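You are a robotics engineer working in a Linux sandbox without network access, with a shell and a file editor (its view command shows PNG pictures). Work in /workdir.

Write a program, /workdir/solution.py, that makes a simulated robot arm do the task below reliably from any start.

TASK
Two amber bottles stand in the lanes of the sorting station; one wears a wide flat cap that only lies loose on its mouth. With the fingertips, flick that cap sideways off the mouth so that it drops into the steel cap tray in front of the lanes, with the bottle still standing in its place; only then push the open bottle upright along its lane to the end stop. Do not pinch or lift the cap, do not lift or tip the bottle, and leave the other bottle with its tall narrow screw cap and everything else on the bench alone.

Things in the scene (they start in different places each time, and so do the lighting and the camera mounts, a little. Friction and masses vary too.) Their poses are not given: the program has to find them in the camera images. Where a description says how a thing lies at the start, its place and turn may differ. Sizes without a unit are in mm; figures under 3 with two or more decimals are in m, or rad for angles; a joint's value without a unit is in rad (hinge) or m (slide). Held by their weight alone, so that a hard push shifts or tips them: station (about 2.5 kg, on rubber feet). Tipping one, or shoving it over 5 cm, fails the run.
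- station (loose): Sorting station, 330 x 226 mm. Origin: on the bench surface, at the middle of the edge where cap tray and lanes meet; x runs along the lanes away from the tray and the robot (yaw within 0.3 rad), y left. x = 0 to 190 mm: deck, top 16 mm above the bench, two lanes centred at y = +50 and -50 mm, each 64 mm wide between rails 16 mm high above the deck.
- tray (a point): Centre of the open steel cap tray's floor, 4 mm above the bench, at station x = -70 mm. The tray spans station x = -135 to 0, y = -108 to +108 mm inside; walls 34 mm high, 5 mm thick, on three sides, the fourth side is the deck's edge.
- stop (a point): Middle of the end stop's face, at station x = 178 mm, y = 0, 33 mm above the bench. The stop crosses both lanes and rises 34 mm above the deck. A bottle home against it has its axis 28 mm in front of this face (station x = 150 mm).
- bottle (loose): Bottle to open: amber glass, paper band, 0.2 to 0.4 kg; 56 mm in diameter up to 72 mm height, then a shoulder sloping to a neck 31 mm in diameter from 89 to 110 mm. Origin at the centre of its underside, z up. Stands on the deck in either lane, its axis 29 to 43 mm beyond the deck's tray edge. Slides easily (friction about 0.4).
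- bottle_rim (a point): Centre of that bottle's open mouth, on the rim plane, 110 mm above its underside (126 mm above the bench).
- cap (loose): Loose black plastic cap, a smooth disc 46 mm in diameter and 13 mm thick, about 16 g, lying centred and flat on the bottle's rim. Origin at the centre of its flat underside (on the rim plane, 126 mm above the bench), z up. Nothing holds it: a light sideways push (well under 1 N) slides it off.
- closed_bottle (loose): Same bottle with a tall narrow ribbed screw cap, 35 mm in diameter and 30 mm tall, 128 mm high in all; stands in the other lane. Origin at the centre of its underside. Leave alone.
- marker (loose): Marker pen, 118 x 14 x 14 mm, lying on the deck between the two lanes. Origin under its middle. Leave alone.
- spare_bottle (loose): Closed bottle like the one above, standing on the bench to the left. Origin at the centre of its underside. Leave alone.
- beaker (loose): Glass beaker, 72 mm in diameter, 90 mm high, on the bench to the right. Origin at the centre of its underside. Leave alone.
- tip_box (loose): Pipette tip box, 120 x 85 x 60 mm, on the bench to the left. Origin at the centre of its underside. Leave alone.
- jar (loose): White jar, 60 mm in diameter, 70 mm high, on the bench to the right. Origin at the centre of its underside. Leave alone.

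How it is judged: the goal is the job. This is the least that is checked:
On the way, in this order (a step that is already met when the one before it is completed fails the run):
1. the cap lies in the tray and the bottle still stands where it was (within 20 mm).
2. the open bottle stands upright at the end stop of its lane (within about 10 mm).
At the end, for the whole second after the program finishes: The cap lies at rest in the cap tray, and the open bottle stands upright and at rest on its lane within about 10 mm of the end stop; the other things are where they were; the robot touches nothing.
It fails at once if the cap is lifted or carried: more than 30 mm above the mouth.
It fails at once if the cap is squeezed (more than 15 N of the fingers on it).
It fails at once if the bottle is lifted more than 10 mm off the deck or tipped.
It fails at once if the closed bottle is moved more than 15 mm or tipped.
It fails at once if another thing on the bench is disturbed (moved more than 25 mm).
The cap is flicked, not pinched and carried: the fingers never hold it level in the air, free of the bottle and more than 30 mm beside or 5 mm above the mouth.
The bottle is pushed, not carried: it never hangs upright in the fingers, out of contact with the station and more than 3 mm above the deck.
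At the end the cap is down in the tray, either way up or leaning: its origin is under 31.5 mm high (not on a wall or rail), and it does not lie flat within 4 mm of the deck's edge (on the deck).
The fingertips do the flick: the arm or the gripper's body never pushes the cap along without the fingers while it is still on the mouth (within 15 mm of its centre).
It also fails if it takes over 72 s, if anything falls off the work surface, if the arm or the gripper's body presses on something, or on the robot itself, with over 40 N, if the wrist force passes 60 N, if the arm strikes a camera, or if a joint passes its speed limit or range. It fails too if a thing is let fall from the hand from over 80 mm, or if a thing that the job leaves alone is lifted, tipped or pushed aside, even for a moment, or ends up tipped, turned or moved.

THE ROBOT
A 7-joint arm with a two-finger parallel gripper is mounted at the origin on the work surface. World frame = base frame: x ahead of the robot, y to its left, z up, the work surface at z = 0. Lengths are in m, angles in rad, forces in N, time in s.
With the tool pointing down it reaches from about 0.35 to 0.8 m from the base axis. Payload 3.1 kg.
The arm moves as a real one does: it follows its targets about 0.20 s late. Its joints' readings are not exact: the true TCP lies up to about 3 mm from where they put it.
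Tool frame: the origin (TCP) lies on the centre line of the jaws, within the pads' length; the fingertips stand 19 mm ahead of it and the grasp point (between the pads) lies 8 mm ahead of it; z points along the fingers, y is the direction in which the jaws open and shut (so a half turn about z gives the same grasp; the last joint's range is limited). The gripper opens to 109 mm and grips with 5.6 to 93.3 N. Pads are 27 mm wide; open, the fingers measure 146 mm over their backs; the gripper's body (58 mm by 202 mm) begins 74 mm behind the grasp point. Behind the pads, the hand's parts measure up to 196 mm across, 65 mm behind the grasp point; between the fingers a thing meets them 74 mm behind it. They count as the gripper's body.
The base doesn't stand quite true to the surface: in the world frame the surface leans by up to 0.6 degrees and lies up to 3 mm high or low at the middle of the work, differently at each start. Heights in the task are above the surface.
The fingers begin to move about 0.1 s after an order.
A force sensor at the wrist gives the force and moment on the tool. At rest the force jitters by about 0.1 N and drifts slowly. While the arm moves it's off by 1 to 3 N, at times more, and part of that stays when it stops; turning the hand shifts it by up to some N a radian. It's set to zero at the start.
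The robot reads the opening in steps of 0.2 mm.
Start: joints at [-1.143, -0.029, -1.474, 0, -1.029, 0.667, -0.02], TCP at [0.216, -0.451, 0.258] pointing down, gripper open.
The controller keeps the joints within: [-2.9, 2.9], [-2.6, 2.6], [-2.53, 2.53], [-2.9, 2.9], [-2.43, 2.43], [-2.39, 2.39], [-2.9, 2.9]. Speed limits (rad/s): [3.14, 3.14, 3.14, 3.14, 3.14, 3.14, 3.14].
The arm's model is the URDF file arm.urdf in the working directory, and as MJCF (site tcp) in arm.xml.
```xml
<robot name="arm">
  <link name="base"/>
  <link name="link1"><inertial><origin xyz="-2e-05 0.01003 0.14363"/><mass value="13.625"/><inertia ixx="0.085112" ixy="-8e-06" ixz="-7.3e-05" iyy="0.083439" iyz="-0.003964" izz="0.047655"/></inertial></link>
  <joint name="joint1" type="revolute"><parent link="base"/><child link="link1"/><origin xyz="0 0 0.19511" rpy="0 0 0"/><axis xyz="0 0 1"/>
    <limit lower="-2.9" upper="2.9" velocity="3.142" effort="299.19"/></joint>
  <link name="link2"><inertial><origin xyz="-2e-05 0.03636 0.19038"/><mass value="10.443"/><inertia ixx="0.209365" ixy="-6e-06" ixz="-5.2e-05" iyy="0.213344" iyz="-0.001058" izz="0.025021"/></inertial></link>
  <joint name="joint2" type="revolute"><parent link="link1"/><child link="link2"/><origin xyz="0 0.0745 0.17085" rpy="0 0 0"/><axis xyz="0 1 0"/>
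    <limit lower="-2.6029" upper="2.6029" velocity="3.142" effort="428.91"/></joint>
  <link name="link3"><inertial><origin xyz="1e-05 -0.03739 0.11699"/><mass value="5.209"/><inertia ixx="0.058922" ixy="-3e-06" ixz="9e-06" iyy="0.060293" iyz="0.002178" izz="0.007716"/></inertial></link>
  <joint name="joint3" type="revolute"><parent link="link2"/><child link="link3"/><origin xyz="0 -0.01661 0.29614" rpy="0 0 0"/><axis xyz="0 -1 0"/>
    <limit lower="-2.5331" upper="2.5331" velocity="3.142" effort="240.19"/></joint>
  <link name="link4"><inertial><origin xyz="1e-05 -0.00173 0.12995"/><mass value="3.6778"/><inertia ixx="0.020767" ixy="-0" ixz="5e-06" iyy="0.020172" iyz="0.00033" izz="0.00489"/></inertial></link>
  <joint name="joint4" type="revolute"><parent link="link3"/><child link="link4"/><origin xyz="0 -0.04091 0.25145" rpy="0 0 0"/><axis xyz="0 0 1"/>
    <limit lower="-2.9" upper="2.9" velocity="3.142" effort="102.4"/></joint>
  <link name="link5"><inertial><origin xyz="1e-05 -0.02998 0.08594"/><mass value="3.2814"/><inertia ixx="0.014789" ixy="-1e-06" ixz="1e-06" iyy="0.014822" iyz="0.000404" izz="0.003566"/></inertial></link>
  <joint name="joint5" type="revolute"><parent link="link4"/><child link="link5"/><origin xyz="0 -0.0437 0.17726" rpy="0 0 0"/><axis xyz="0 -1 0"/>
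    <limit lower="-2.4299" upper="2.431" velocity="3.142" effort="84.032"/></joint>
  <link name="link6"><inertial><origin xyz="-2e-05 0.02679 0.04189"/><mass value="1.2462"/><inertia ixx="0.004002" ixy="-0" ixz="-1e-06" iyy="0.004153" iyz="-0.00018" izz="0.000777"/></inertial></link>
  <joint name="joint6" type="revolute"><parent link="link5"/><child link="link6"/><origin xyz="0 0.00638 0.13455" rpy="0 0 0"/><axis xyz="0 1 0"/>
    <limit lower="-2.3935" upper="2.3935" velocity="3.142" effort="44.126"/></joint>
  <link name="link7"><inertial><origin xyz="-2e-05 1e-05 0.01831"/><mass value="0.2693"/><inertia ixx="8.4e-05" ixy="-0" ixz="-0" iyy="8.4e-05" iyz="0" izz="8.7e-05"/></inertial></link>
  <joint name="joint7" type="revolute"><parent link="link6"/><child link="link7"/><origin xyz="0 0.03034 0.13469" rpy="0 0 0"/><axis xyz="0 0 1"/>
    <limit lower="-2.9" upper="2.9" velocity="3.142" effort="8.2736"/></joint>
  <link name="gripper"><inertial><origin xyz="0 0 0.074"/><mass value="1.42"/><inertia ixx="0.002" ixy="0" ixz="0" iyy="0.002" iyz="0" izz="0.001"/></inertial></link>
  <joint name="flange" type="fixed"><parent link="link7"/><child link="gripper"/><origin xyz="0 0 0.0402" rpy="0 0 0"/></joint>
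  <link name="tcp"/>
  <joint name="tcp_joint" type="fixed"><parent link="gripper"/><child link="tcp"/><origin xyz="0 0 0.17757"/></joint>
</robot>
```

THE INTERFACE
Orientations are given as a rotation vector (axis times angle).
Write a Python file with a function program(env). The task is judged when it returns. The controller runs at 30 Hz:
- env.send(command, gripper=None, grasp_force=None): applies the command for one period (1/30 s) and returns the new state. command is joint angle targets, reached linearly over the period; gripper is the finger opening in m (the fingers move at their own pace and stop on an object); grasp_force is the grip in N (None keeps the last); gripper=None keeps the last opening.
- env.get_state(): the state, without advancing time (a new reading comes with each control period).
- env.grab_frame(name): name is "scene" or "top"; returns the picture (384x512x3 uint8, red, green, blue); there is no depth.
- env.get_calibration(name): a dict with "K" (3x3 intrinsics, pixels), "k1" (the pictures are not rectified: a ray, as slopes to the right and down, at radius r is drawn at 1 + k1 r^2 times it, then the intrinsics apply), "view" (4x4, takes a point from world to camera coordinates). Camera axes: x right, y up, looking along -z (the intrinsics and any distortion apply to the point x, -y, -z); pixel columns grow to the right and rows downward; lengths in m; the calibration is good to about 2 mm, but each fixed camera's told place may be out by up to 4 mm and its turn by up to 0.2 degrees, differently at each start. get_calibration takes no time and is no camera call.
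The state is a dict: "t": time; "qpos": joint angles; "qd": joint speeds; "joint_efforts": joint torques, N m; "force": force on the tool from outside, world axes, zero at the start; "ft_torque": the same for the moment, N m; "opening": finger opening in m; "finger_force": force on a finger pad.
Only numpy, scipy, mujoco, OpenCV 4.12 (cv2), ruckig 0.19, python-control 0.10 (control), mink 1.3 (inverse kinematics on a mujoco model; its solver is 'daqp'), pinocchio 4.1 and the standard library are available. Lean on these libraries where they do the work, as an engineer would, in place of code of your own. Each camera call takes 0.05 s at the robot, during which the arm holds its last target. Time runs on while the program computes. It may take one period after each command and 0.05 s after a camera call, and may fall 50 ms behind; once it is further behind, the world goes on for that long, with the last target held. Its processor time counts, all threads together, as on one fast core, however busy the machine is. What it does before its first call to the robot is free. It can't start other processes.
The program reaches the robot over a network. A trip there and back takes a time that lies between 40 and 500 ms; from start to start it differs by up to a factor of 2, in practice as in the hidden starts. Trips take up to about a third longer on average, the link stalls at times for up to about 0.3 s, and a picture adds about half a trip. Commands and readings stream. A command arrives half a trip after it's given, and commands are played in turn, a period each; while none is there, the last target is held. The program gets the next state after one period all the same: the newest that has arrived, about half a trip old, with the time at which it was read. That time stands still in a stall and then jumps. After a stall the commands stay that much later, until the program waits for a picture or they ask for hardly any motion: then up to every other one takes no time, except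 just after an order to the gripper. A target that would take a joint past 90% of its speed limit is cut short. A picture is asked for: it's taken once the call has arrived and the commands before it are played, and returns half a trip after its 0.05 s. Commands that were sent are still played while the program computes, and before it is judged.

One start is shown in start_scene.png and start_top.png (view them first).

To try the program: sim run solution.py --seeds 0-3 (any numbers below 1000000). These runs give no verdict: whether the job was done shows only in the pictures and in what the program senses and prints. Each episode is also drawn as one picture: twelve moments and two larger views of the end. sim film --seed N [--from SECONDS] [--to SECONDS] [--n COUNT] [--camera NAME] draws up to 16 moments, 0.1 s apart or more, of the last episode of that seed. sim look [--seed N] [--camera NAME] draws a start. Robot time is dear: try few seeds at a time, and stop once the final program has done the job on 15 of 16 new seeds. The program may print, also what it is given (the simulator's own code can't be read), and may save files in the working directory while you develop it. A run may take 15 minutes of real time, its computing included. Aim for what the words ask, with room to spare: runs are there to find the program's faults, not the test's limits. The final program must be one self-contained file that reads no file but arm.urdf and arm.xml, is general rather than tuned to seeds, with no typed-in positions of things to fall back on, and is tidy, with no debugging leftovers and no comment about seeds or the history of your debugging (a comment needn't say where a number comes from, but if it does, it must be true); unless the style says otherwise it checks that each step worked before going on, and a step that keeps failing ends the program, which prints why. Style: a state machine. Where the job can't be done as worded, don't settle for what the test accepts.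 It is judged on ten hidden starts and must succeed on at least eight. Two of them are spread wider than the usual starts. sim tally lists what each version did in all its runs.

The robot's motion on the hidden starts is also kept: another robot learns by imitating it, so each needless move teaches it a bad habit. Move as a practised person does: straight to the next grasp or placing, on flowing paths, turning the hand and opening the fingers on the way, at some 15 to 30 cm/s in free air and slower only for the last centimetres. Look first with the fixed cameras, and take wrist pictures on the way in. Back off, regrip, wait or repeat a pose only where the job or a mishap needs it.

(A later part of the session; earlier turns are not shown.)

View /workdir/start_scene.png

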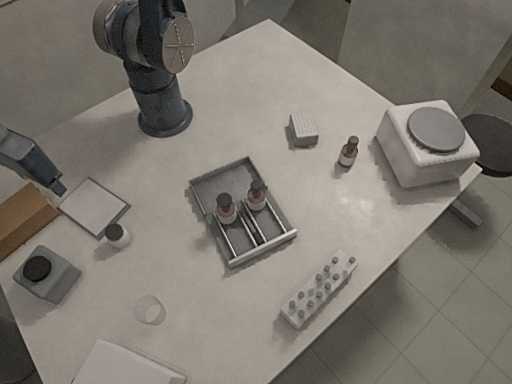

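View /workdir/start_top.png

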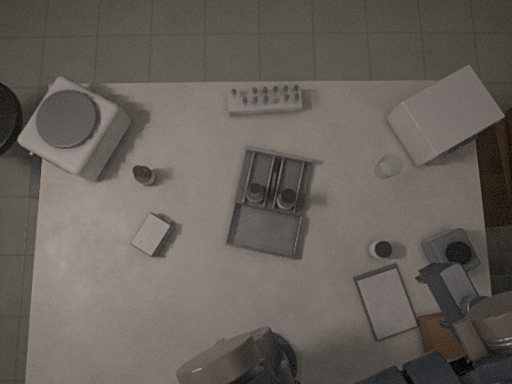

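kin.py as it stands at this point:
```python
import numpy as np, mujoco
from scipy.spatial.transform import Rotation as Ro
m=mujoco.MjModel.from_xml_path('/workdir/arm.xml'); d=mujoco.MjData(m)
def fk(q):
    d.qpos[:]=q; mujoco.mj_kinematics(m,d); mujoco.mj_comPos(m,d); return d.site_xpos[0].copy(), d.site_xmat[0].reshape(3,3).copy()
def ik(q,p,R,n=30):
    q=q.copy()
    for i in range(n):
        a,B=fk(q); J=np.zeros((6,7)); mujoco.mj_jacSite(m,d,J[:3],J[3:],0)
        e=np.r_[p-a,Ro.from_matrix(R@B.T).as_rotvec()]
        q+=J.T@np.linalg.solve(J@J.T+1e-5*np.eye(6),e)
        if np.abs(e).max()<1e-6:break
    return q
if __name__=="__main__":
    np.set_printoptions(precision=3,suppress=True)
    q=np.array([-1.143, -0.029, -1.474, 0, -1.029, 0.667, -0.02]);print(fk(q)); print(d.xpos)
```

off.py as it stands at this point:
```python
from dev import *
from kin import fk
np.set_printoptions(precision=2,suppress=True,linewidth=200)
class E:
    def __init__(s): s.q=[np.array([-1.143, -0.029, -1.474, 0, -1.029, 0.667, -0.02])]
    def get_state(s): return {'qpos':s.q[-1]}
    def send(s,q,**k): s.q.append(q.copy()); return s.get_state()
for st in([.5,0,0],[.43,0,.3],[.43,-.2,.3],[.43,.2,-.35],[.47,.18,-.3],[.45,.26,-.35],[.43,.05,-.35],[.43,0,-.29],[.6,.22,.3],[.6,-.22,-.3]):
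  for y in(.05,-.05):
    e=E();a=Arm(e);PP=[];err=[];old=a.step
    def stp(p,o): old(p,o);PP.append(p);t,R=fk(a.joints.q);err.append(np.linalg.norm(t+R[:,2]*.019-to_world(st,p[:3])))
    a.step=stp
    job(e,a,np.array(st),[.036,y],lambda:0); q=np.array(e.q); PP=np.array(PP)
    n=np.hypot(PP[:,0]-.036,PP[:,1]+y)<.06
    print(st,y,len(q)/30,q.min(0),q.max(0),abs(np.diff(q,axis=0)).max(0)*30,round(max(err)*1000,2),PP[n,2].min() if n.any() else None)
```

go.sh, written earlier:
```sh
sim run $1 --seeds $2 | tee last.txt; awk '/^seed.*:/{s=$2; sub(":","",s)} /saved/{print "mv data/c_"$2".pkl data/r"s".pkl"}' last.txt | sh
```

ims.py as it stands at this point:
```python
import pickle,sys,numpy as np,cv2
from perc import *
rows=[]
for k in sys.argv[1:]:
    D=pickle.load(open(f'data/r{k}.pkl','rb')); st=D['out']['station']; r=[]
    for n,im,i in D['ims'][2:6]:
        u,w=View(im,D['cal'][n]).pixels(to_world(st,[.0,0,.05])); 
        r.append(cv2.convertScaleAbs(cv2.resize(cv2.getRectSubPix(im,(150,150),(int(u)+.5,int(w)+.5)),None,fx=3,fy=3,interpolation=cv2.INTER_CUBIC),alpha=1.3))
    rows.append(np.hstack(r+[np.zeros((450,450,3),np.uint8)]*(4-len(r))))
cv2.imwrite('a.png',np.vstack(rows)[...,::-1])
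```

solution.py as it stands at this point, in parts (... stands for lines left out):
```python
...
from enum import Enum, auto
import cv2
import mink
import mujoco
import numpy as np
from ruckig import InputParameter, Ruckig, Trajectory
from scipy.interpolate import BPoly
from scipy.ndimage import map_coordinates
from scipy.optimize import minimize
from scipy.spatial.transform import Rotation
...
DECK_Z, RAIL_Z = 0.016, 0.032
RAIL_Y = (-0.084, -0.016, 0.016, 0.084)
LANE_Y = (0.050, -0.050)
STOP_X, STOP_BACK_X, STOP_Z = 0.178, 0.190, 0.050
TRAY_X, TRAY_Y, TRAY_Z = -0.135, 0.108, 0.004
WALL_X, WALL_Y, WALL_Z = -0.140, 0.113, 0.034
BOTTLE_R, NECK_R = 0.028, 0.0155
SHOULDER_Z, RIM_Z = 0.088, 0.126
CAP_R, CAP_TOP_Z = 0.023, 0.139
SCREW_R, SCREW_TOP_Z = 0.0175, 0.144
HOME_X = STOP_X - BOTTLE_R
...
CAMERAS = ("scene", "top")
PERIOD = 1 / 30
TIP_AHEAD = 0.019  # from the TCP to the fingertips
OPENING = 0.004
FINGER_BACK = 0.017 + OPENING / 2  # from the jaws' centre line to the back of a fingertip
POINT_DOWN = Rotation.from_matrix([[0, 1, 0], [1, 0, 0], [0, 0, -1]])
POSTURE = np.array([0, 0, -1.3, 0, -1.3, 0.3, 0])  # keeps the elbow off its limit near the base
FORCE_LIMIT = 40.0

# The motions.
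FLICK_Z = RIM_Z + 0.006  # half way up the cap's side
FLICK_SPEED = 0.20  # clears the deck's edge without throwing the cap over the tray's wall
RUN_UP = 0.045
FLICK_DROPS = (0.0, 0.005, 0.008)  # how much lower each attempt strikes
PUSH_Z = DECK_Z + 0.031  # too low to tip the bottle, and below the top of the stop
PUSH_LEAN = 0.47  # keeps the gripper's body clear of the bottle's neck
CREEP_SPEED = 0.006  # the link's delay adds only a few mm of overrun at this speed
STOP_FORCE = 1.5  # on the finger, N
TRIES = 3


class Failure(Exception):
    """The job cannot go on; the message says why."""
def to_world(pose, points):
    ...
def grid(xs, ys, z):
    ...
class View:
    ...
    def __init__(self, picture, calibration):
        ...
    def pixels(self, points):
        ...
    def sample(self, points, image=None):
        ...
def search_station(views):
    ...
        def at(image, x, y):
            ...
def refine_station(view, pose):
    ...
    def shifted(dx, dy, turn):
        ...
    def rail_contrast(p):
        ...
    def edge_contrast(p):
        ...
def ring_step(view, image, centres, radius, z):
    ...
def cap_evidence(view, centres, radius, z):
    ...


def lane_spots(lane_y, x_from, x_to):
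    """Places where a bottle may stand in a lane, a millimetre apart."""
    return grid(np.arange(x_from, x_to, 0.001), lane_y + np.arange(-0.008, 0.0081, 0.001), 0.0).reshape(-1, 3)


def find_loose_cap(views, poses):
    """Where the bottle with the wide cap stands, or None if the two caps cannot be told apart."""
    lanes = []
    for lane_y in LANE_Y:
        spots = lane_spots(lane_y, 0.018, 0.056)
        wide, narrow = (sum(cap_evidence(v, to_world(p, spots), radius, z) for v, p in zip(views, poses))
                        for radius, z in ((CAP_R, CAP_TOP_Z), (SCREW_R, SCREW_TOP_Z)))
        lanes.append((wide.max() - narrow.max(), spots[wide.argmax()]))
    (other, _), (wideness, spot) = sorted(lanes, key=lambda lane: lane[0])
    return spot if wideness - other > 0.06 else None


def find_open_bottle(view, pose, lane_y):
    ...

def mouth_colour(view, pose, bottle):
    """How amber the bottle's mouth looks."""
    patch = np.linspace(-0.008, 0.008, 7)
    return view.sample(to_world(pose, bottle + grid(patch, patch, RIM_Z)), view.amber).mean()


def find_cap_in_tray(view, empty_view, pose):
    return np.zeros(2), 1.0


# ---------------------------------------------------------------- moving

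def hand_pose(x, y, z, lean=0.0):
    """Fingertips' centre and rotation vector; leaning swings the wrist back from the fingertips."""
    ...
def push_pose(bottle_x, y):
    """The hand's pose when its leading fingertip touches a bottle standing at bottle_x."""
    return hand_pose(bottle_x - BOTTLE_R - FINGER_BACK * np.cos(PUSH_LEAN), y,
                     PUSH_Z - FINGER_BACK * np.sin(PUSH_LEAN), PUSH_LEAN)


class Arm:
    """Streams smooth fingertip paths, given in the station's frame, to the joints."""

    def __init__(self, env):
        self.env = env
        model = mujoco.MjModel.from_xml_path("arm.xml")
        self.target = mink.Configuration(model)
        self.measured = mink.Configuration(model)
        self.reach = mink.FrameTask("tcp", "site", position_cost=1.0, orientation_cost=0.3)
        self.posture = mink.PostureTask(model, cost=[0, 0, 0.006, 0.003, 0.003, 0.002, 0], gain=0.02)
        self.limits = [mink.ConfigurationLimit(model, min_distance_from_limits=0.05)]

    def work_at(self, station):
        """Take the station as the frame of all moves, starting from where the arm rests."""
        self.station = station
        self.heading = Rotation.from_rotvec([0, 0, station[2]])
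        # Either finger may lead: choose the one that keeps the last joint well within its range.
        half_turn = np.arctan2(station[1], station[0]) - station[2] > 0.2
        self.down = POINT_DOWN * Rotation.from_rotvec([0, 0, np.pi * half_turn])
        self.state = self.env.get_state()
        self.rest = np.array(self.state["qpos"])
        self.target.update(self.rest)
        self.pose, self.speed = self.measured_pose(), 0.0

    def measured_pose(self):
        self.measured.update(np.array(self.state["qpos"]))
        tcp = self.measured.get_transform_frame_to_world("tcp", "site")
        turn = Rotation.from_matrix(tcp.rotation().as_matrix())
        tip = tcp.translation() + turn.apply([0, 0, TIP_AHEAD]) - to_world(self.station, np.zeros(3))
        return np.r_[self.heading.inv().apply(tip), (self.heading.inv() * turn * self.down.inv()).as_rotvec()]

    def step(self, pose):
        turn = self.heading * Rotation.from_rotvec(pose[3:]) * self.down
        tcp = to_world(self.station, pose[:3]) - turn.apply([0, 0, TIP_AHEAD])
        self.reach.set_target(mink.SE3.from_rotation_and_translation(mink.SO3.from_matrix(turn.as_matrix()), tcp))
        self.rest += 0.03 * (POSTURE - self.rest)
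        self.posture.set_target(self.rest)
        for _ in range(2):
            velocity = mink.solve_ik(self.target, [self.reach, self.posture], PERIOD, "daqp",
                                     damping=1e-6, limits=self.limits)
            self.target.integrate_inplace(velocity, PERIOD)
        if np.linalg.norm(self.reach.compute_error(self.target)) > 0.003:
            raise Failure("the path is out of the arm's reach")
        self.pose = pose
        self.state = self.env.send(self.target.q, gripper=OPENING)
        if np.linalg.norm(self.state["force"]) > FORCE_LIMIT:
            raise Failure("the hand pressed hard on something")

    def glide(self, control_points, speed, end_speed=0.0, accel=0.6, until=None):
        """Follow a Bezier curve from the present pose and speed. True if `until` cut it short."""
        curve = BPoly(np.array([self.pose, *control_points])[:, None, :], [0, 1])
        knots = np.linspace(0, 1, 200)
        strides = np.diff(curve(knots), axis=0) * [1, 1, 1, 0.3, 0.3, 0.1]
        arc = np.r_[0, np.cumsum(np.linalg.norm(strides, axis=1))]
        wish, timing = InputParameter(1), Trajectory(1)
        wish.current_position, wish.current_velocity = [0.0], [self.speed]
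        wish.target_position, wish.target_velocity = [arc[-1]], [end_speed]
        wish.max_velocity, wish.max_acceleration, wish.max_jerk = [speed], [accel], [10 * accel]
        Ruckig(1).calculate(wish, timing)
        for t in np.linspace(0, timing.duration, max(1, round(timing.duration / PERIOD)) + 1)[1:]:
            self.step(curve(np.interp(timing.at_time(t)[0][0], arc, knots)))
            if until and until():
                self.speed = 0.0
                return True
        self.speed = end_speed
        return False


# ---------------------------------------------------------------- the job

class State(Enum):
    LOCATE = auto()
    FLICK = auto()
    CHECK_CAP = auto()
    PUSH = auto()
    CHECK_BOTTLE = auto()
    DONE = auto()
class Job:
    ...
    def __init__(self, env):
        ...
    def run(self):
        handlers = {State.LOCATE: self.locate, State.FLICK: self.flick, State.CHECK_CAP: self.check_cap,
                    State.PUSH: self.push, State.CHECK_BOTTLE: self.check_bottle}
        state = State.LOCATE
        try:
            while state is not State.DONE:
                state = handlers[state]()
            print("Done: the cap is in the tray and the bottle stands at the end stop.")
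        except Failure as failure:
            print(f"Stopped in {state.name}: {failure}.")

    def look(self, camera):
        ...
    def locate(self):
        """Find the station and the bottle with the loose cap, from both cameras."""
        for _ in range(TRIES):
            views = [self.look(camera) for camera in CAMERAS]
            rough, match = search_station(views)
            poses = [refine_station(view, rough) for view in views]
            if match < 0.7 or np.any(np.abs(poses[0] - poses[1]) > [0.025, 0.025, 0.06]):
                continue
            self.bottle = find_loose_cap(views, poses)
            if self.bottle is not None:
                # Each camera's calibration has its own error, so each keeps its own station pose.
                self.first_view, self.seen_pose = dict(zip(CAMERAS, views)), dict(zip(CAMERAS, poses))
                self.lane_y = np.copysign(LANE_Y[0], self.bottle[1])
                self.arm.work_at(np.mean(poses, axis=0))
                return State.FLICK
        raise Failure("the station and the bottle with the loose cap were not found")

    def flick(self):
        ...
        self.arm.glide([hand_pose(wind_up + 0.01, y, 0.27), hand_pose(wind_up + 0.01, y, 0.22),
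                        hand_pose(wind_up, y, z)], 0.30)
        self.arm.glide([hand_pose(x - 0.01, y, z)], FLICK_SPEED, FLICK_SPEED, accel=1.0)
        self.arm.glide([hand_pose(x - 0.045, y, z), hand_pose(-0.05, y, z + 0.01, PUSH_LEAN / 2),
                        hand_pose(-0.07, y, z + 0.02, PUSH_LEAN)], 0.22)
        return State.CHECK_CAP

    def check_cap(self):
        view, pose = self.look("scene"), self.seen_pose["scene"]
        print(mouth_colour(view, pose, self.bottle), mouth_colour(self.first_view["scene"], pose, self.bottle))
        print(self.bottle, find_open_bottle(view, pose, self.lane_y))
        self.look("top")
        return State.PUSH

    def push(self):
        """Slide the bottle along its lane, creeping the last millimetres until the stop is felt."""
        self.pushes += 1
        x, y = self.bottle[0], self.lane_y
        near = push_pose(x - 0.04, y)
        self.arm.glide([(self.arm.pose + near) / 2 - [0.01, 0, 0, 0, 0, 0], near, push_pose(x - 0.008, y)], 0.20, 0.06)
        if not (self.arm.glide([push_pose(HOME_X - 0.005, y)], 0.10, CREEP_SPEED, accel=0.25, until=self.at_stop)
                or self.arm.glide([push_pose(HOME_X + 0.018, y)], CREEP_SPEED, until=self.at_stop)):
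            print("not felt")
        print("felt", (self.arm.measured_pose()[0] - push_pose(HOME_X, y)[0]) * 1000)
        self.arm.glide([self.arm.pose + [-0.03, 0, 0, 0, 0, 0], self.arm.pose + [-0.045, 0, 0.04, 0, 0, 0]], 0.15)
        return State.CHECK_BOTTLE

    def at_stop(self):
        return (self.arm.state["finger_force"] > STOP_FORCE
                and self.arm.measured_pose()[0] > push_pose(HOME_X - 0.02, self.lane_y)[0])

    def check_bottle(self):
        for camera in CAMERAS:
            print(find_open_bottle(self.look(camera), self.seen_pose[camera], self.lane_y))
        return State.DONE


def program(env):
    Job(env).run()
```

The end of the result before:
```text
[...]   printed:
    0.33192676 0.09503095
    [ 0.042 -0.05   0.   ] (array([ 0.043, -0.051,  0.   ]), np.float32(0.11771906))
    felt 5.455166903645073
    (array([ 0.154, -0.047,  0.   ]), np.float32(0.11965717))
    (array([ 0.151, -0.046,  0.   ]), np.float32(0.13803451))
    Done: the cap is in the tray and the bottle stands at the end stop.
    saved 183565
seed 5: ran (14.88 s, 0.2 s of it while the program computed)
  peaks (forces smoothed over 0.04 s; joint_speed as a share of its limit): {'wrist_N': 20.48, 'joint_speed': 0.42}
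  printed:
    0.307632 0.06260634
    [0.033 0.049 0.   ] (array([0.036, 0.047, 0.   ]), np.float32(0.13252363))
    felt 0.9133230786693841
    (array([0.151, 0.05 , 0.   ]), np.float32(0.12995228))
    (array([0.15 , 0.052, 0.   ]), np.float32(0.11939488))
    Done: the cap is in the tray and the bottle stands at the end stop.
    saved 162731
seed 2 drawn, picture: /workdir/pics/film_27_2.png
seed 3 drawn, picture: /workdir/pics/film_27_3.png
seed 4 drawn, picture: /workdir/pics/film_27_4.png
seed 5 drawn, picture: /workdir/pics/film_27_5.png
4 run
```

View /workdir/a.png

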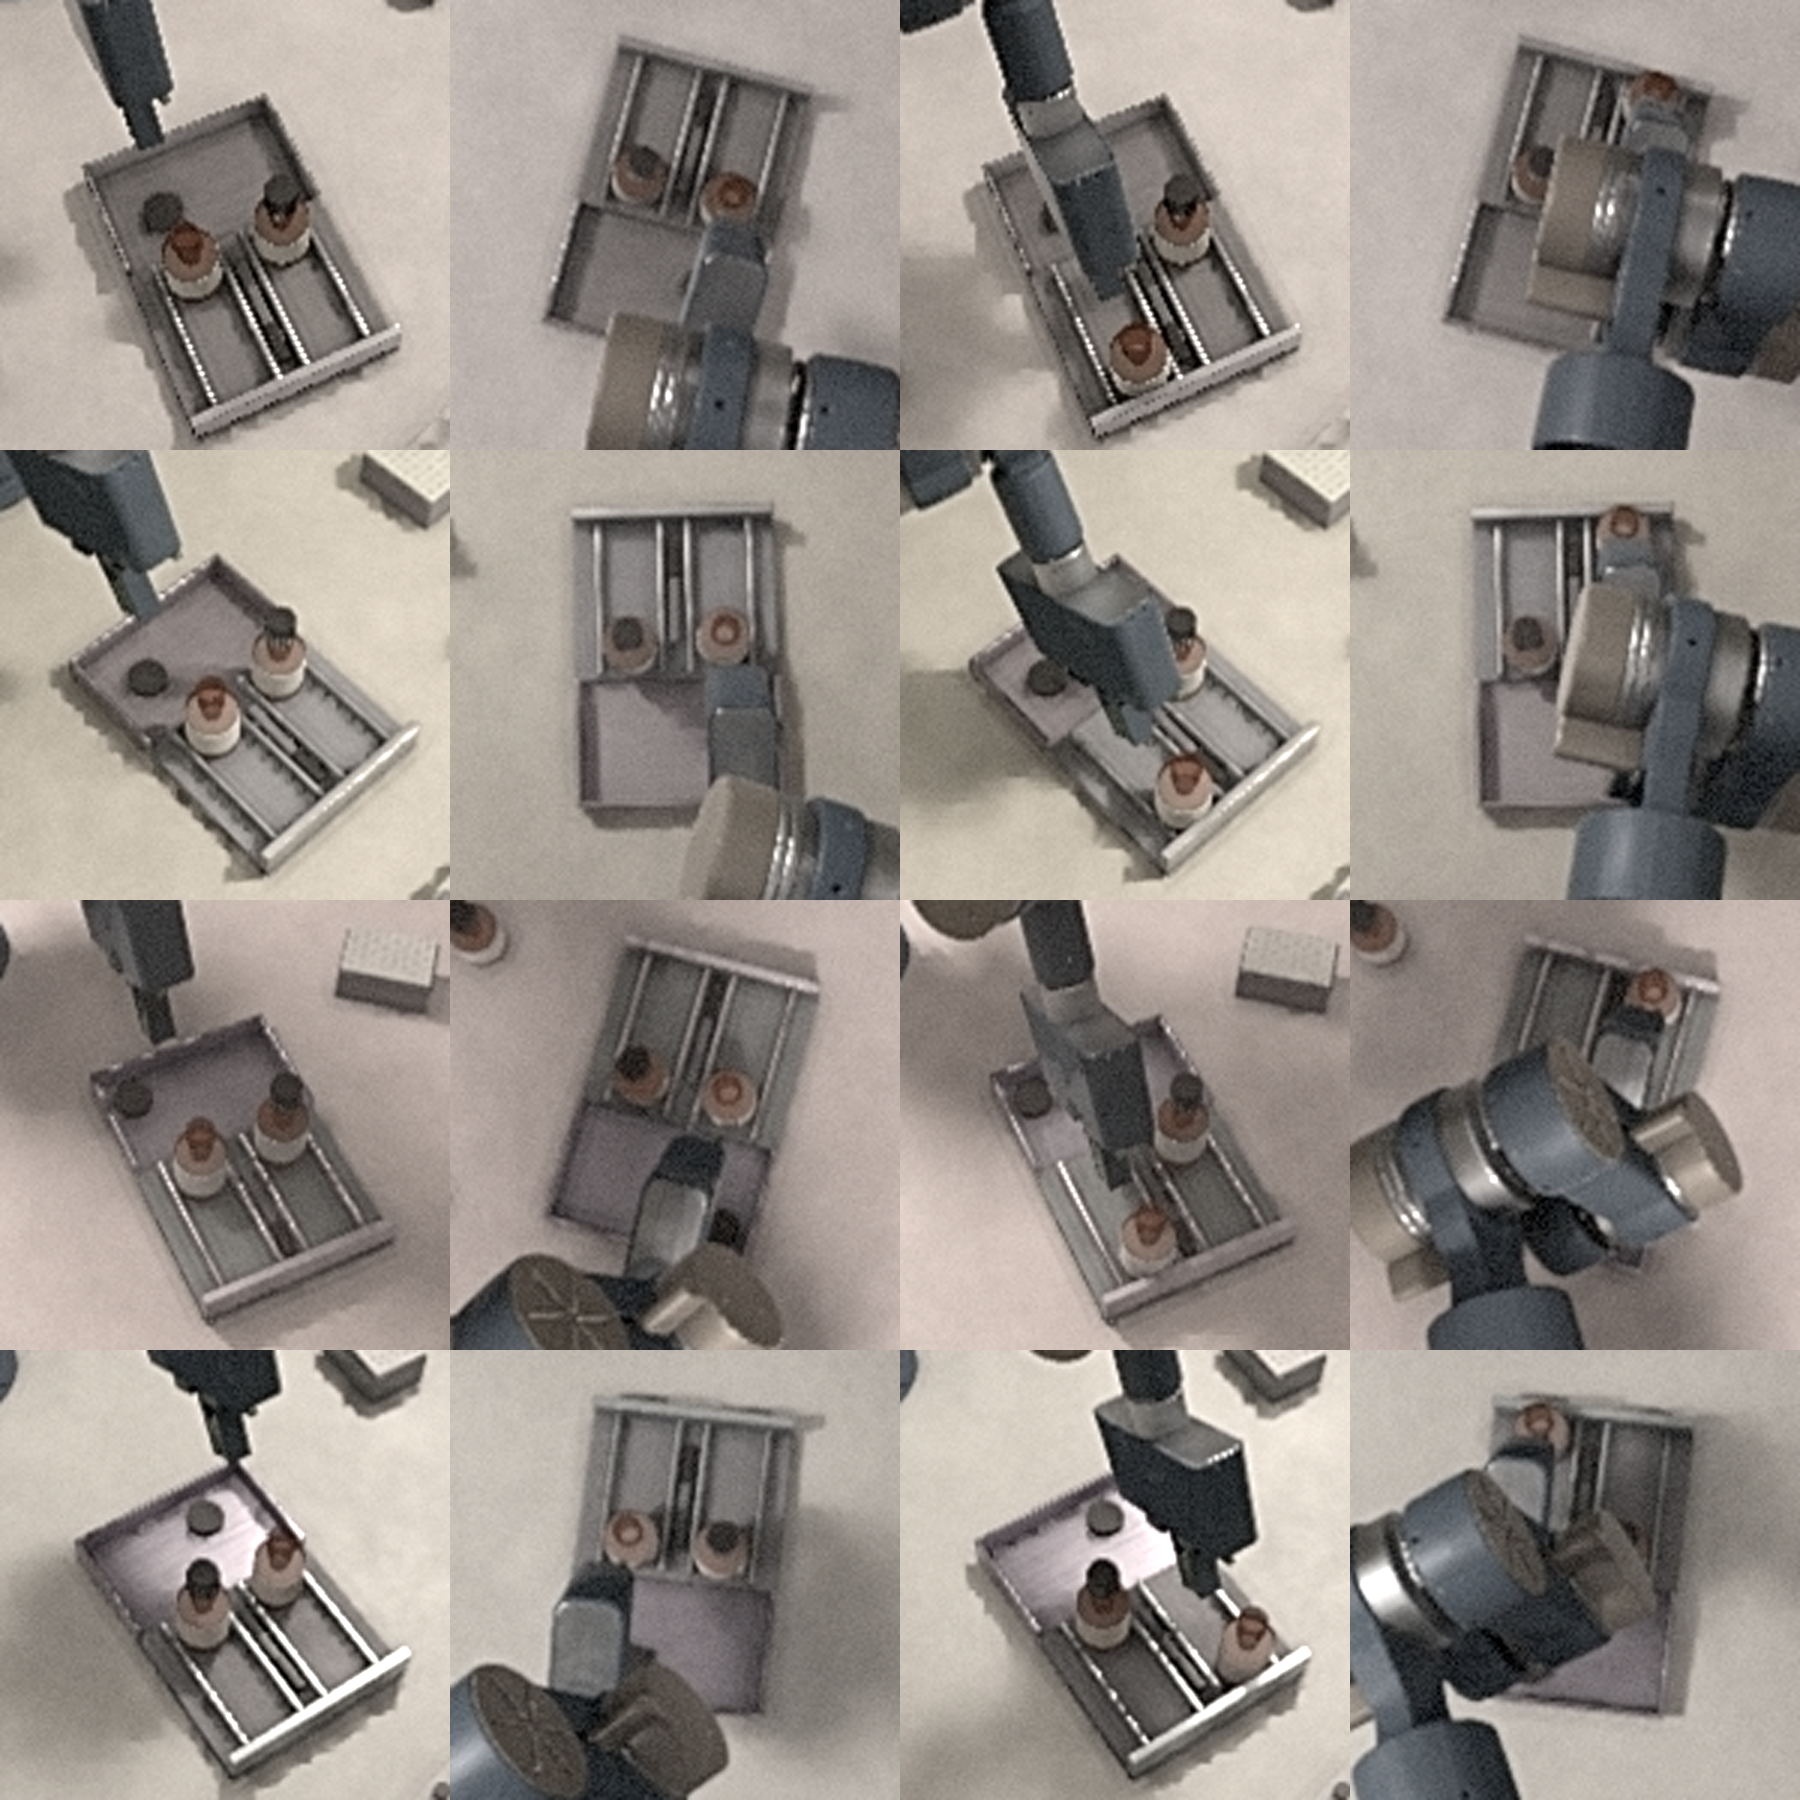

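```bash
cd /workdir; python3 - <<'E'
s=open('solution.py').read()
s=s.replace('''def find_cap_in_tray(view, empty_view, pose):
    return np.zeros(2), 1.0
''','''def hidden_by(view, points, centre, radius, heights):
    """Which world points lie behind an upright cylinder, seen from the camera."""
    hidden = np.zeros(points.shape[:-1], bool)
    for z in np.linspace(*heights, 8):
        on_ray = points + (view.eye - points) * (z - points[..., 2:]) / (view.eye[2] - points[..., 2:])
        hidden |= np.linalg.norm(on_ray[..., :2] - centre[:2], axis=-1) < radius + 0.004
    return hidden


def find_cap_in_tray(view, first_view, pose, bottle, closed_bottle):
    """The cap-sized patch of the tray that has darkened most since the first picture, and by how much."""
    step = 0.002
    spots = grid(np.arange(WALL_X - 0.004, 0.02, step), np.arange(-WALL_Y, WALL_Y, step), TRAY_Z + 0.011)
    points = to_world(pose, spots)
    bottle, closed_bottle = to_world(pose, [bottle, closed_bottle])
    seen = ~(hidden_by(view, points, bottle, BOTTLE_R, (DECK_Z, SHOULDER_Z))
             | hidden_by(view, points, bottle, NECK_R, (SHOULDER_Z, RIM_Z))
             | hidden_by(view, points, closed_bottle, BOTTLE_R, (DECK_Z, SHOULDER_Z))
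             | hidden_by(view, points, closed_bottle, SCREW_R, (SHOULDER_Z, SCREW_TOP_Z)))
    # In the first picture the cap itself covered a little of the tray.
    covered = ~seen | hidden_by(view, points, bottle, CAP_R, (RIM_Z, CAP_TOP_Z))
    empty = first_view.sample(points)
    empty[covered] = np.median(empty[~covered])
    darkening = empty - view.sample(points)
    offsets = np.arange(-20, 21) * step
    distance = np.hypot(*np.meshgrid(offsets, offsets))

    def mean_over(region):
        total, share = (cv2.filter2D(image.astype(np.float32), -1, region / region.sum(),
                                     borderType=cv2.BORDER_CONSTANT) for image in (darkening * seen, seen))
        return total / np.maximum(share, 0.4)

    contrast = mean_over(distance < 0.017) - mean_over((distance > 0.03) & (distance < 0.04))
    contrast[(spots[..., 0] < TRAY_X) | (spots[..., 0] > -0.004) | (np.abs(spots[..., 1]) > TRAY_Y)] = 0
    best = np.unravel_index(contrast.argmax(), contrast.shape)
    return spots[best], contrast[best]
''')
s=s.replace('''def find_loose_cap(views, poses):
    """Where the bottle with the wide cap stands, or None if the two caps cannot be told apart."""''','''def find_bottles(views, poses):
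    """Where the bottle with the wide cap and the closed one stand, or None if the caps look alike."""''')
s=s.replace('''spots[wide.argmax()]))
    (other, _), (wideness, spot) = sorted(lanes, key=lambda lane: lane[0])
    return spot if wideness - other > 0.06 else None''','''spots[wide.argmax()], spots[narrow.argmax()]))
    (less_wide, _, closed_bottle), (wider, bottle, _) = sorted(lanes, key=lambda lane: lane[0])
    return (bottle, closed_bottle) if wider - less_wide > 0.06 else None''')
s=s.replace('''            self.bottle = find_loose_cap(views, poses)
            if self.bottle is not None:
''','''            bottles = find_bottles(views, poses)
            if bottles:
                self.bottle, self.closed_bottle = bottles
''')
s=s.replace('''np.mean(poses, axis=0))
''','''np.mean(poses, axis=0))
                self.start_pose = self.arm.pose
''')
a=s.index("    def check_cap(self)"); b=s.index("def program(env)")
s=s[:a]+'''    def check_cap(self):
        """The mouth must be bare, the bottle in its place and the cap in the tray."""
        view, first_view, pose = self.look("scene"), self.first_view["scene"], self.seen_pose["scene"]
        if mouth_colour(view, pose, self.bottle) < mouth_colour(first_view, pose, self.bottle) + 0.08:
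            nearby = to_world(pose, lane_spots(self.lane_y, self.bottle[0] - 0.015, self.bottle[0] + 0.008))
            if cap_evidence(view, nearby, CAP_R, CAP_TOP_Z).max() > CAP_SHOWS:
                if self.flicks == len(FLICK_DROPS):
                    raise Failure("the cap is still on the bottle after every flick")
                return State.FLICK
        spot, clarity = find_open_bottle(view, pose, self.lane_y)
        if clarity < BOTTLE_SHOWS or abs(spot[0] - self.bottle[0]) > 0.02:
            raise Failure("the bottle no longer stands in its place")
        self.push_from = min(spot[0], self.bottle[0])
        return State.PUSH if self.sees_cap_in_tray("scene", view) else State.LOOK_FOR_CAP

    def sees_cap_in_tray(self, camera, view):
        _, contrast = find_cap_in_tray(view, self.first_view[camera], self.seen_pose[camera],
                                       self.bottle, self.closed_bottle)
        return contrast > CAP_SHOWS

    def look_for_cap(self):
        """A bottle or the hand may hide the cap: clear the view for both cameras."""
        over_tray = self.arm.pose
        above = hand_pose(*over_tray[:2], 0.27)
        self.arm.glide([above, above, self.start_pose], 0.30)
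        if not any(self.sees_cap_in_tray(camera, self.look(camera)) for camera in reversed(CAMERAS)):
            raise Failure("the cap is off the bottle but not to be seen in the tray")
        self.arm.glide([above, above, over_tray], 0.30)
        return State.PUSH

    def push(self):
        """Slide the bottle along its lane, creep the last millimetres until the stop is felt, let go."""
        self.pushes += 1
        arm, x, y = self.arm, self.push_from, self.lane_y
        behind = push_pose(x - 0.04, y)
        arm.glide([(arm.pose + behind) / 2, behind, push_pose(x - 0.008, y)], 0.20, 0.06)
        if not arm.glide([push_pose(HOME_X - 0.004, y)], 0.10, CREEP_SPEED, accel=0.25, until=self.feels_stop):
            arm.glide([push_pose(HOME_X + 0.018, y)], CREEP_SPEED, until=self.feels_stop)
        arm.glide([arm.pose + hand_pose(-0.03, 0, 0), arm.pose + hand_pose(-0.045, 0, 0.04)], 0.15)
        return State.CHECK_BOTTLE

    def feels_stop(self):
        return (self.arm.state["finger_force"] > STOP_FORCE
                and self.arm.measured_pose()[0] > push_pose(HOME_X - 0.02, self.lane_y)[0])

    def check_bottle(self):
        """The bottle must stand upright at the stop."""
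        for camera in CAMERAS:
            spot, clarity = find_open_bottle(self.look(camera), self.seen_pose[camera], self.lane_y)
            if clarity > BOTTLE_SHOWS:
                break
        else:
            raise Failure("no upright bottle is to be seen in the lane")
        if spot[0] > HOME_X - 0.007:
            return State.DONE
        if self.pushes == TRIES or spot[0] < HOME_X - 0.025:
            raise Failure(f"the bottle stays {1000 * (HOME_X - spot[0]):.0f} mm short of the stop")
        self.push_from = spot[0] - 0.005
        return State.PUSH


'''+s[b:]
s=s.replace("    PUSH = auto()","    LOOK_FOR_CAP = auto()\n    PUSH = auto()")
s=s.replace("State.PUSH: self.push, State.CHECK_BOTTLE","State.LOOK_FOR_CAP: self.look_for_cap, State.PUSH: self.push,\n                    State.CHECK_BOTTLE")
s=s.replace("TRIES = 3\n","TRIES = 3\n\n# The least contrast, in log brightness or colour, that counts as seeing a thing.\nCAP_SHOWS = 0.14\nBOTTLE_SHOWS = 0.06\n")
s=s.replace("FLICK_SPEED = 0.20","FLICK_SPEED = 0.22").replace("CREEP_SPEED = 0.006","CREEP_SPEED = 0.005")
open('solution.py','w').write(s)
E
cat > ev.py <<'E'
import pickle,sys
from solution import *
from kin import fk
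np.set_printoptions(precision=0,suppress=True,linewidth=200)
for k in sys.argv[1:]:
    D=pickle.load(open(f'data/r{k}.pkl','rb')); F=D['out']['F']; I=D['ims']; V=[View(im,D['cal'][n]) for n,im,_ in I]
    b,c=find_bottles(V[:2],F); sc=[v for v,i in zip(V,I) if i[0]=='scene']
    p,ct=find_cap_in_tray(sc[1],sc[0],F[0],b,c); s1,c1=find_open_bottle(sc[1],F[0],np.copysign(.05,b[1])); s2,c2=find_open_bottle(sc[-1],F[0],np.copysign(.05,b[1]))
    ev=[cap_evidence(v,to_world(F[0],lane_spots(np.copysign(.05,b[1]),b[0]-.015,b[0]+.008)),CAP_R,CAP_TOP_Z).max() for v in sc[:2]]
    st=D['out']['station']; co,si=np.cos(st[2]),np.sin(st[2]); R=np.array([[co,si,0],[-si,co,0],[0,0,1]])
    T=np.array([R@(lambda p,M:p+M[:,2]*.019-[st[0],st[1],0])(*fk(s['qpos'])) for q,s in D['log']]); Fo=np.array([R@s['force'] for q,s in D['log']]); ff=np.array([s['finger_force'] for q,s in D['log']])
    n=I[2][2]; m=(np.arange(len(T))<n+3)&(T[:,2]<.15)&(T[:,0]<b[0]+.045)&(T[:,0]>b[0]-.01)
    j=np.argmax((ff>1.5)&(T[:,0]>.085)&(T[:,2]<.06)); mid=(T[:,2]<.05)&(T[:,0]>.02)&(T[:,0]<.085)
    print(k,'b',b[:2]*1e3,'cap',p[:2]*1e3,f"{ct:.2f} mouth {mouth_colour(sc[1],F[0],b)-mouth_colour(sc[0],F[0],b):.2f} capev {ev[0]:.2f}/{ev[1]:.2f} bottle {s1[0]*1e3:.0f} {c1:.2f} end {s2[0]*1e3:.0f} {c2:.2f} | z {T[m,2].min()*1e3:.1f}-{T[m,2].max()*1e3:.1f} ff_flick {ff[:n+3].max():.1f} ff_push {ff[mid].max():.1f} felt {(T[j,0]-push_pose(HOME_X,0)[0])*1e3:.1f} xmax {(T[j:,0].max()-T[j,0])*1e3:.1f} Fx {-Fo[:,0].min():.0f} pics {len(I)}")
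E
python3 ev.py 2 3 4 5
python3 - <<'E'
import pickle,sys
sys.path.insert(0,'/workdir')
from solution import *
for k in range(4):
    d=pickle.load(open(f'/workdir/data/s{k}.pkl','rb')); V=[View(d[n][0],d[n+'_cal']) for n in CAMERAS]; r,_=search_station(V); F=[refine_station(v,r) for v in V]; b,c=find_bottles(V,F)
    print('empty tray',[round(float(find_cap_in_tray(View(d[n][2],d[n+'_cal']),v,f,b,c)[1]),3) for n,v,f in zip(CAMERAS,V,F)], 'empty lane',[round(float(find_open_bottle(v,f,0.11)[1]),3) for v,f in zip(V,F)])
E
```

```text
2 b [ 36. -51.] cap [-56. -55.] 0.63 mouth 0.37 capev 0.26/0.14 bottle 39 0.20 end 154 0.20 | z 132.6-133.2 ff_flick 0.0 ff_push 0.3 felt -1.2 xmax 0.4 Fx 20 pics 6
3 b [ 39. -53.] cap [-70. -63.] 0.62 mouth 0.31 capev 0.23/0.11 bottle 39 0.15 end 149 0.16 | z 132.3-133.2 ff_flick 0.0 ff_push 0.3 felt -1.2 xmax 0.4 Fx 18 pics 6
4 b [ 42. -50.] cap [-90. -77.] 0.46 mouth 0.24 capev 0.24/0.08 bottle 43 0.12 end 154 0.12 | z 132.5-133.1 ff_flick 0.0 ff_push 0.3 felt 5.5 xmax 0.5 Fx 15 pics 6
5 b [33. 49.] cap [-90.  33.] 0.79 mouth 0.25 capev 0.24/0.14 bottle 36 0.13 end 151 0.13 | z 132.4-133.1 ff_flick 0.0 ff_push 0.3 felt 0.9 xmax 0.5 Fx 17 pics 6
empty tray [0.544, 0.01] empty lane [0.005, 0.004]
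empty tray [0.626, 0.009] empty lane [0.003, 0.006]
empty tray [0.478, 0.014] empty lane [0.004, 0.005]
empty tray [0.556, 0.023] empty lane [0.003, 0.005]
```

```bash
cd /workdir; python3 - <<'E'
s=open('solution.py').read()
s=s.replace('''.max() > CAP_SHOWS:
                if self.flicks == len(FLICK_DROPS):
                    raise Failure("the cap is still on the bottle after every flick")
                return State.FLICK
''','''.max() < CAP_SHOWS:
                raise Failure("neither the bare mouth nor the cap is where the bottle stood")
            if self.flicks == len(FLICK_DROPS):
                raise Failure("the cap is still on the bottle after every flick")
            return State.FLICK
''')
s=s.replace("self.bottle) + 0.08:","self.bottle) + MOUTH_SHOWS:").replace("BOTTLE_SHOWS = 0.06\n","BOTTLE_SHOWS = 0.05\nMOUTH_SHOWS = 0.08\n")
open('solution.py','w').write(s)
E
cat > force.py <<'E'

FLICK_DROPS=(-0.018,0,0.005)
_s=Job.sees_cap_in_tray; _n=[0]
def _see(self,c,v):
    _n[0]+=1; r=_s(self,c,v); print('see',c,r); return r and _n[0]>1
Job.sees_cap_in_tray=_see
_f=Job.feels_stop
Job.feels_stop=lambda self:(self.arm.pose[0]>push_pose(HOME_X-.016,0)[0]) if self.pushes==1 else _f(self)
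E
cat solution.py force.py pro.py wrap.py > dev.py; sh go.sh dev.py 15; python3 - <<'E'
import pickle
print([(n,i) for n,_,i in pickle.load(open('/workdir/data/r15.pkl','rb'))['ims']])
E
cp $(grep -o '/workdir/pics/.*png' last.txt) b.png
```

View /workdir/b.png

```text
seed 15: ran (29.76 s, 0.23 s of it while the program computed)
  peaks (forces smoothed over 0.04 s; joint_speed as a share of its limit): {'wrist_N': 20.37, 'joint_speed': 0.53}
  printed:
    see scene True
    see top True
    Done: the cap is in the tray and the bottle stands at the end stop.
    saved 232223
seed 15 drawn, picture: /workdir/pics/film_28_15.png
1 run
[('scene', 0), ('top', 0), ('scene', 153), ('scene', 254), ('top', 360), ('scene', 552), ('scene', 675)]
```

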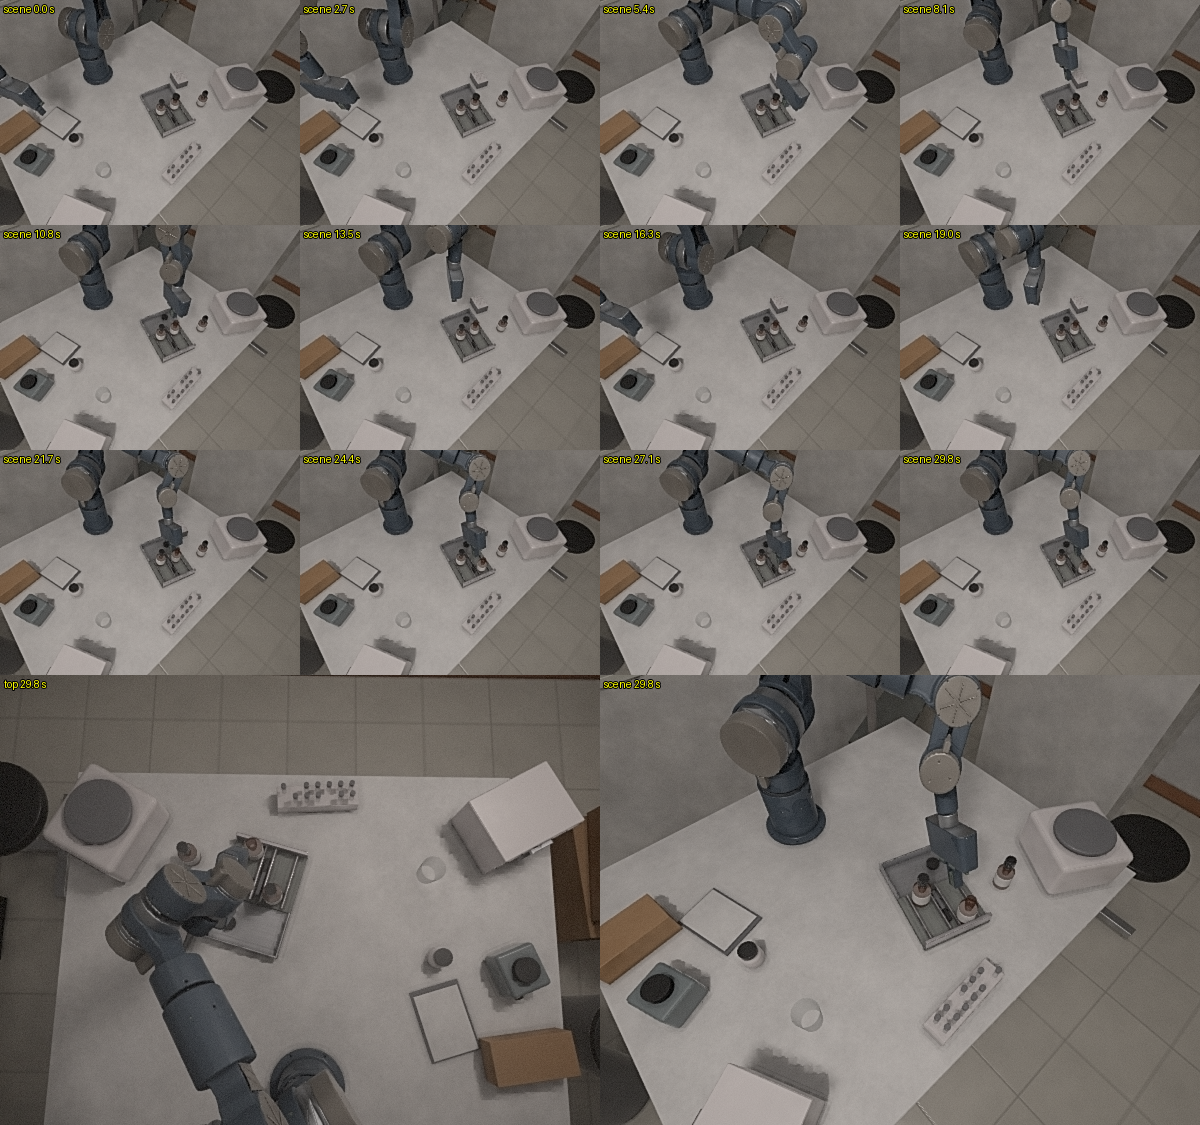

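```bash
cd /workdir; cat > off.py <<'E'
from solution import *
import itertools
np.set_printoptions(precision=2,suppress=True,linewidth=200)
class E:
    def __init__(s): s.q=[np.array([-1.143, -0.029, -1.474, 0, -1.029, 0.667, -0.02])]
    def get_state(s): return {'qpos':s.q[-1],'force':np.zeros(3),'finger_force':0}
    def send(s,q,**k): s.q.append(q.copy()); return s.get_state()
lo=[];hi=[];sp=[]
for st in itertools.product((.42,.45,.52,.6),(-.26,-.1,-.04,0,.1,.26),(-.38,-.19,0,.38)):
  for y in LANE_Y:
    e=E();j=Job(e);j.bottle=np.array([.029,y,0]);j.lane_y=y;j.push_from=.029;j.arm.work_at(np.array(st))
    try: j.flick();j.push()
    except Failure as f: print(st,y,f,e.q[-1])
    q=np.array(e.q);lo.append(q.min(0));hi.append(q.max(0));sp.append(abs(np.diff(q,axis=0)).max(0)*30)
    if sp[-1].max()>2.5: print(st,y,sp[-1])
print(np.min(lo,0),np.max(hi,0),np.max(sp,0))
E
python3 off.py; cat solution.py pro.py wrap.py > dev.py; sh go.sh dev.py 20-25 | grep -v -e saved -e drawn -e printed; python3 ev.py 20 21 22 23 24 25
```

```text
[-1.24 -0.81 -2.39 -0.54 -1.99 -1.04 -1.5 ] [ 1.19  0.87 -0.68  0.53 -0.26  1.37  2.56] [1.39 1.15 0.91 0.82 1.13 1.68 1.5 ]
seed 20: ran (13.47 s, 0.23 s of it while the program computed)
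  peaks (forces smoothed over 0.04 s; joint_speed as a share of its limit): {'wrist_N': 18.58, 'joint_speed': 0.44}
    Done: the cap is in the tray and the bottle stands at the end stop.
seed 21: ran (14.77 s, 0.22 s of it while the program computed)
  peaks (forces smoothed over 0.04 s; joint_speed as a share of its limit): {'wrist_N': 20.94, 'joint_speed': 0.36}
    Done: the cap is in the tray and the bottle stands at the end stop.
seed 22: ran (15.16 s, 0.23 s of it while the program computed)
  peaks (forces smoothed over 0.04 s; joint_speed as a share of its limit): {'wrist_N': 22.56, 'joint_speed': 0.42}
    Done: the cap is in the tray and the bottle stands at the end stop.
seed 23: ran (14.74 s, 0.23 s of it while the program computed)
  peaks (forces smoothed over 0.04 s; joint_speed as a share of its limit): {'wrist_N': 23.52, 'joint_speed': 0.36}
    Done: the cap is in the tray and the bottle stands at the end stop.
seed 24: ran (14.38 s, 0.21 s of it while the program computed)
  peaks (forces smoothed over 0.04 s; joint_speed as a share of its limit): {'wrist_N': 19.77, 'joint_speed': 0.45}
    Done: the cap is in the tray and the bottle stands at the end stop.
seed 25: ran (13.91 s, 0.22 s of it while the program computed)
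  peaks (forces smoothed over 0.04 s; joint_speed as a share of its limit): {'wrist_N': 21.03, 'joint_speed': 0.42}
    Done: the cap is in the tray and the bottle stands at the end stop.
6 run
20 b [36. 50.] cap [-112.   77.] 0.46 mouth 0.30 capev 0.29/0.12 bottle 39 0.18 end 152 0.18 | z 132.1-133.1 ff_flick 0.1 ff_push 0.2 felt 0.2 xmax 0.3 Fx 14 pics 4
21 b [40. 51.] cap [-126.   47.] 0.57 mouth 0.37 capev 0.25/0.16 bottle 40 0.16 end 152 0.19 | z 132.1-133.1 ff_flick 0.0 ff_push 0.2 felt 0.5 xmax 1.4 Fx 18 pics 4
22 b [39. 51.] cap [-86.  53.] 0.60 mouth 0.15 capev 0.21/0.13 bottle 38 0.09 end 151 0.09 | z 131.7-132.7 ff_flick 0.0 ff_push 0.2 felt 2.6 xmax 0.5 Fx 17 pics 4
23 b [ 40. -50.] cap [-100.  -41.] 0.52 mouth 0.25 capev 0.24/0.09 bottle 41 0.14 end 152 0.15 | z 132.3-133.0 ff_flick 0.0 ff_push 0.3 felt 3.0 xmax 0.5 Fx 22 pics 4
24 b [ 40. -52.] cap [-92. -47.] 0.83 mouth 0.29 capev 0.25/0.13 bottle 40 0.15 end 150 0.16 | z 132.4-133.3 ff_flick 0.0 ff_push 0.3 felt 2.8 xmax 0.3 Fx 14 pics 4
25 b [ 35. -50.] cap [-94. -61.] 0.65 mouth 0.31 capev 0.25/0.11 bottle 34 0.18 end 151 0.17 | z 132.5-133.3 ff_flick 0.0 ff_push 0.3 felt 2.8 xmax 0.4 Fx 17 pics 4
```

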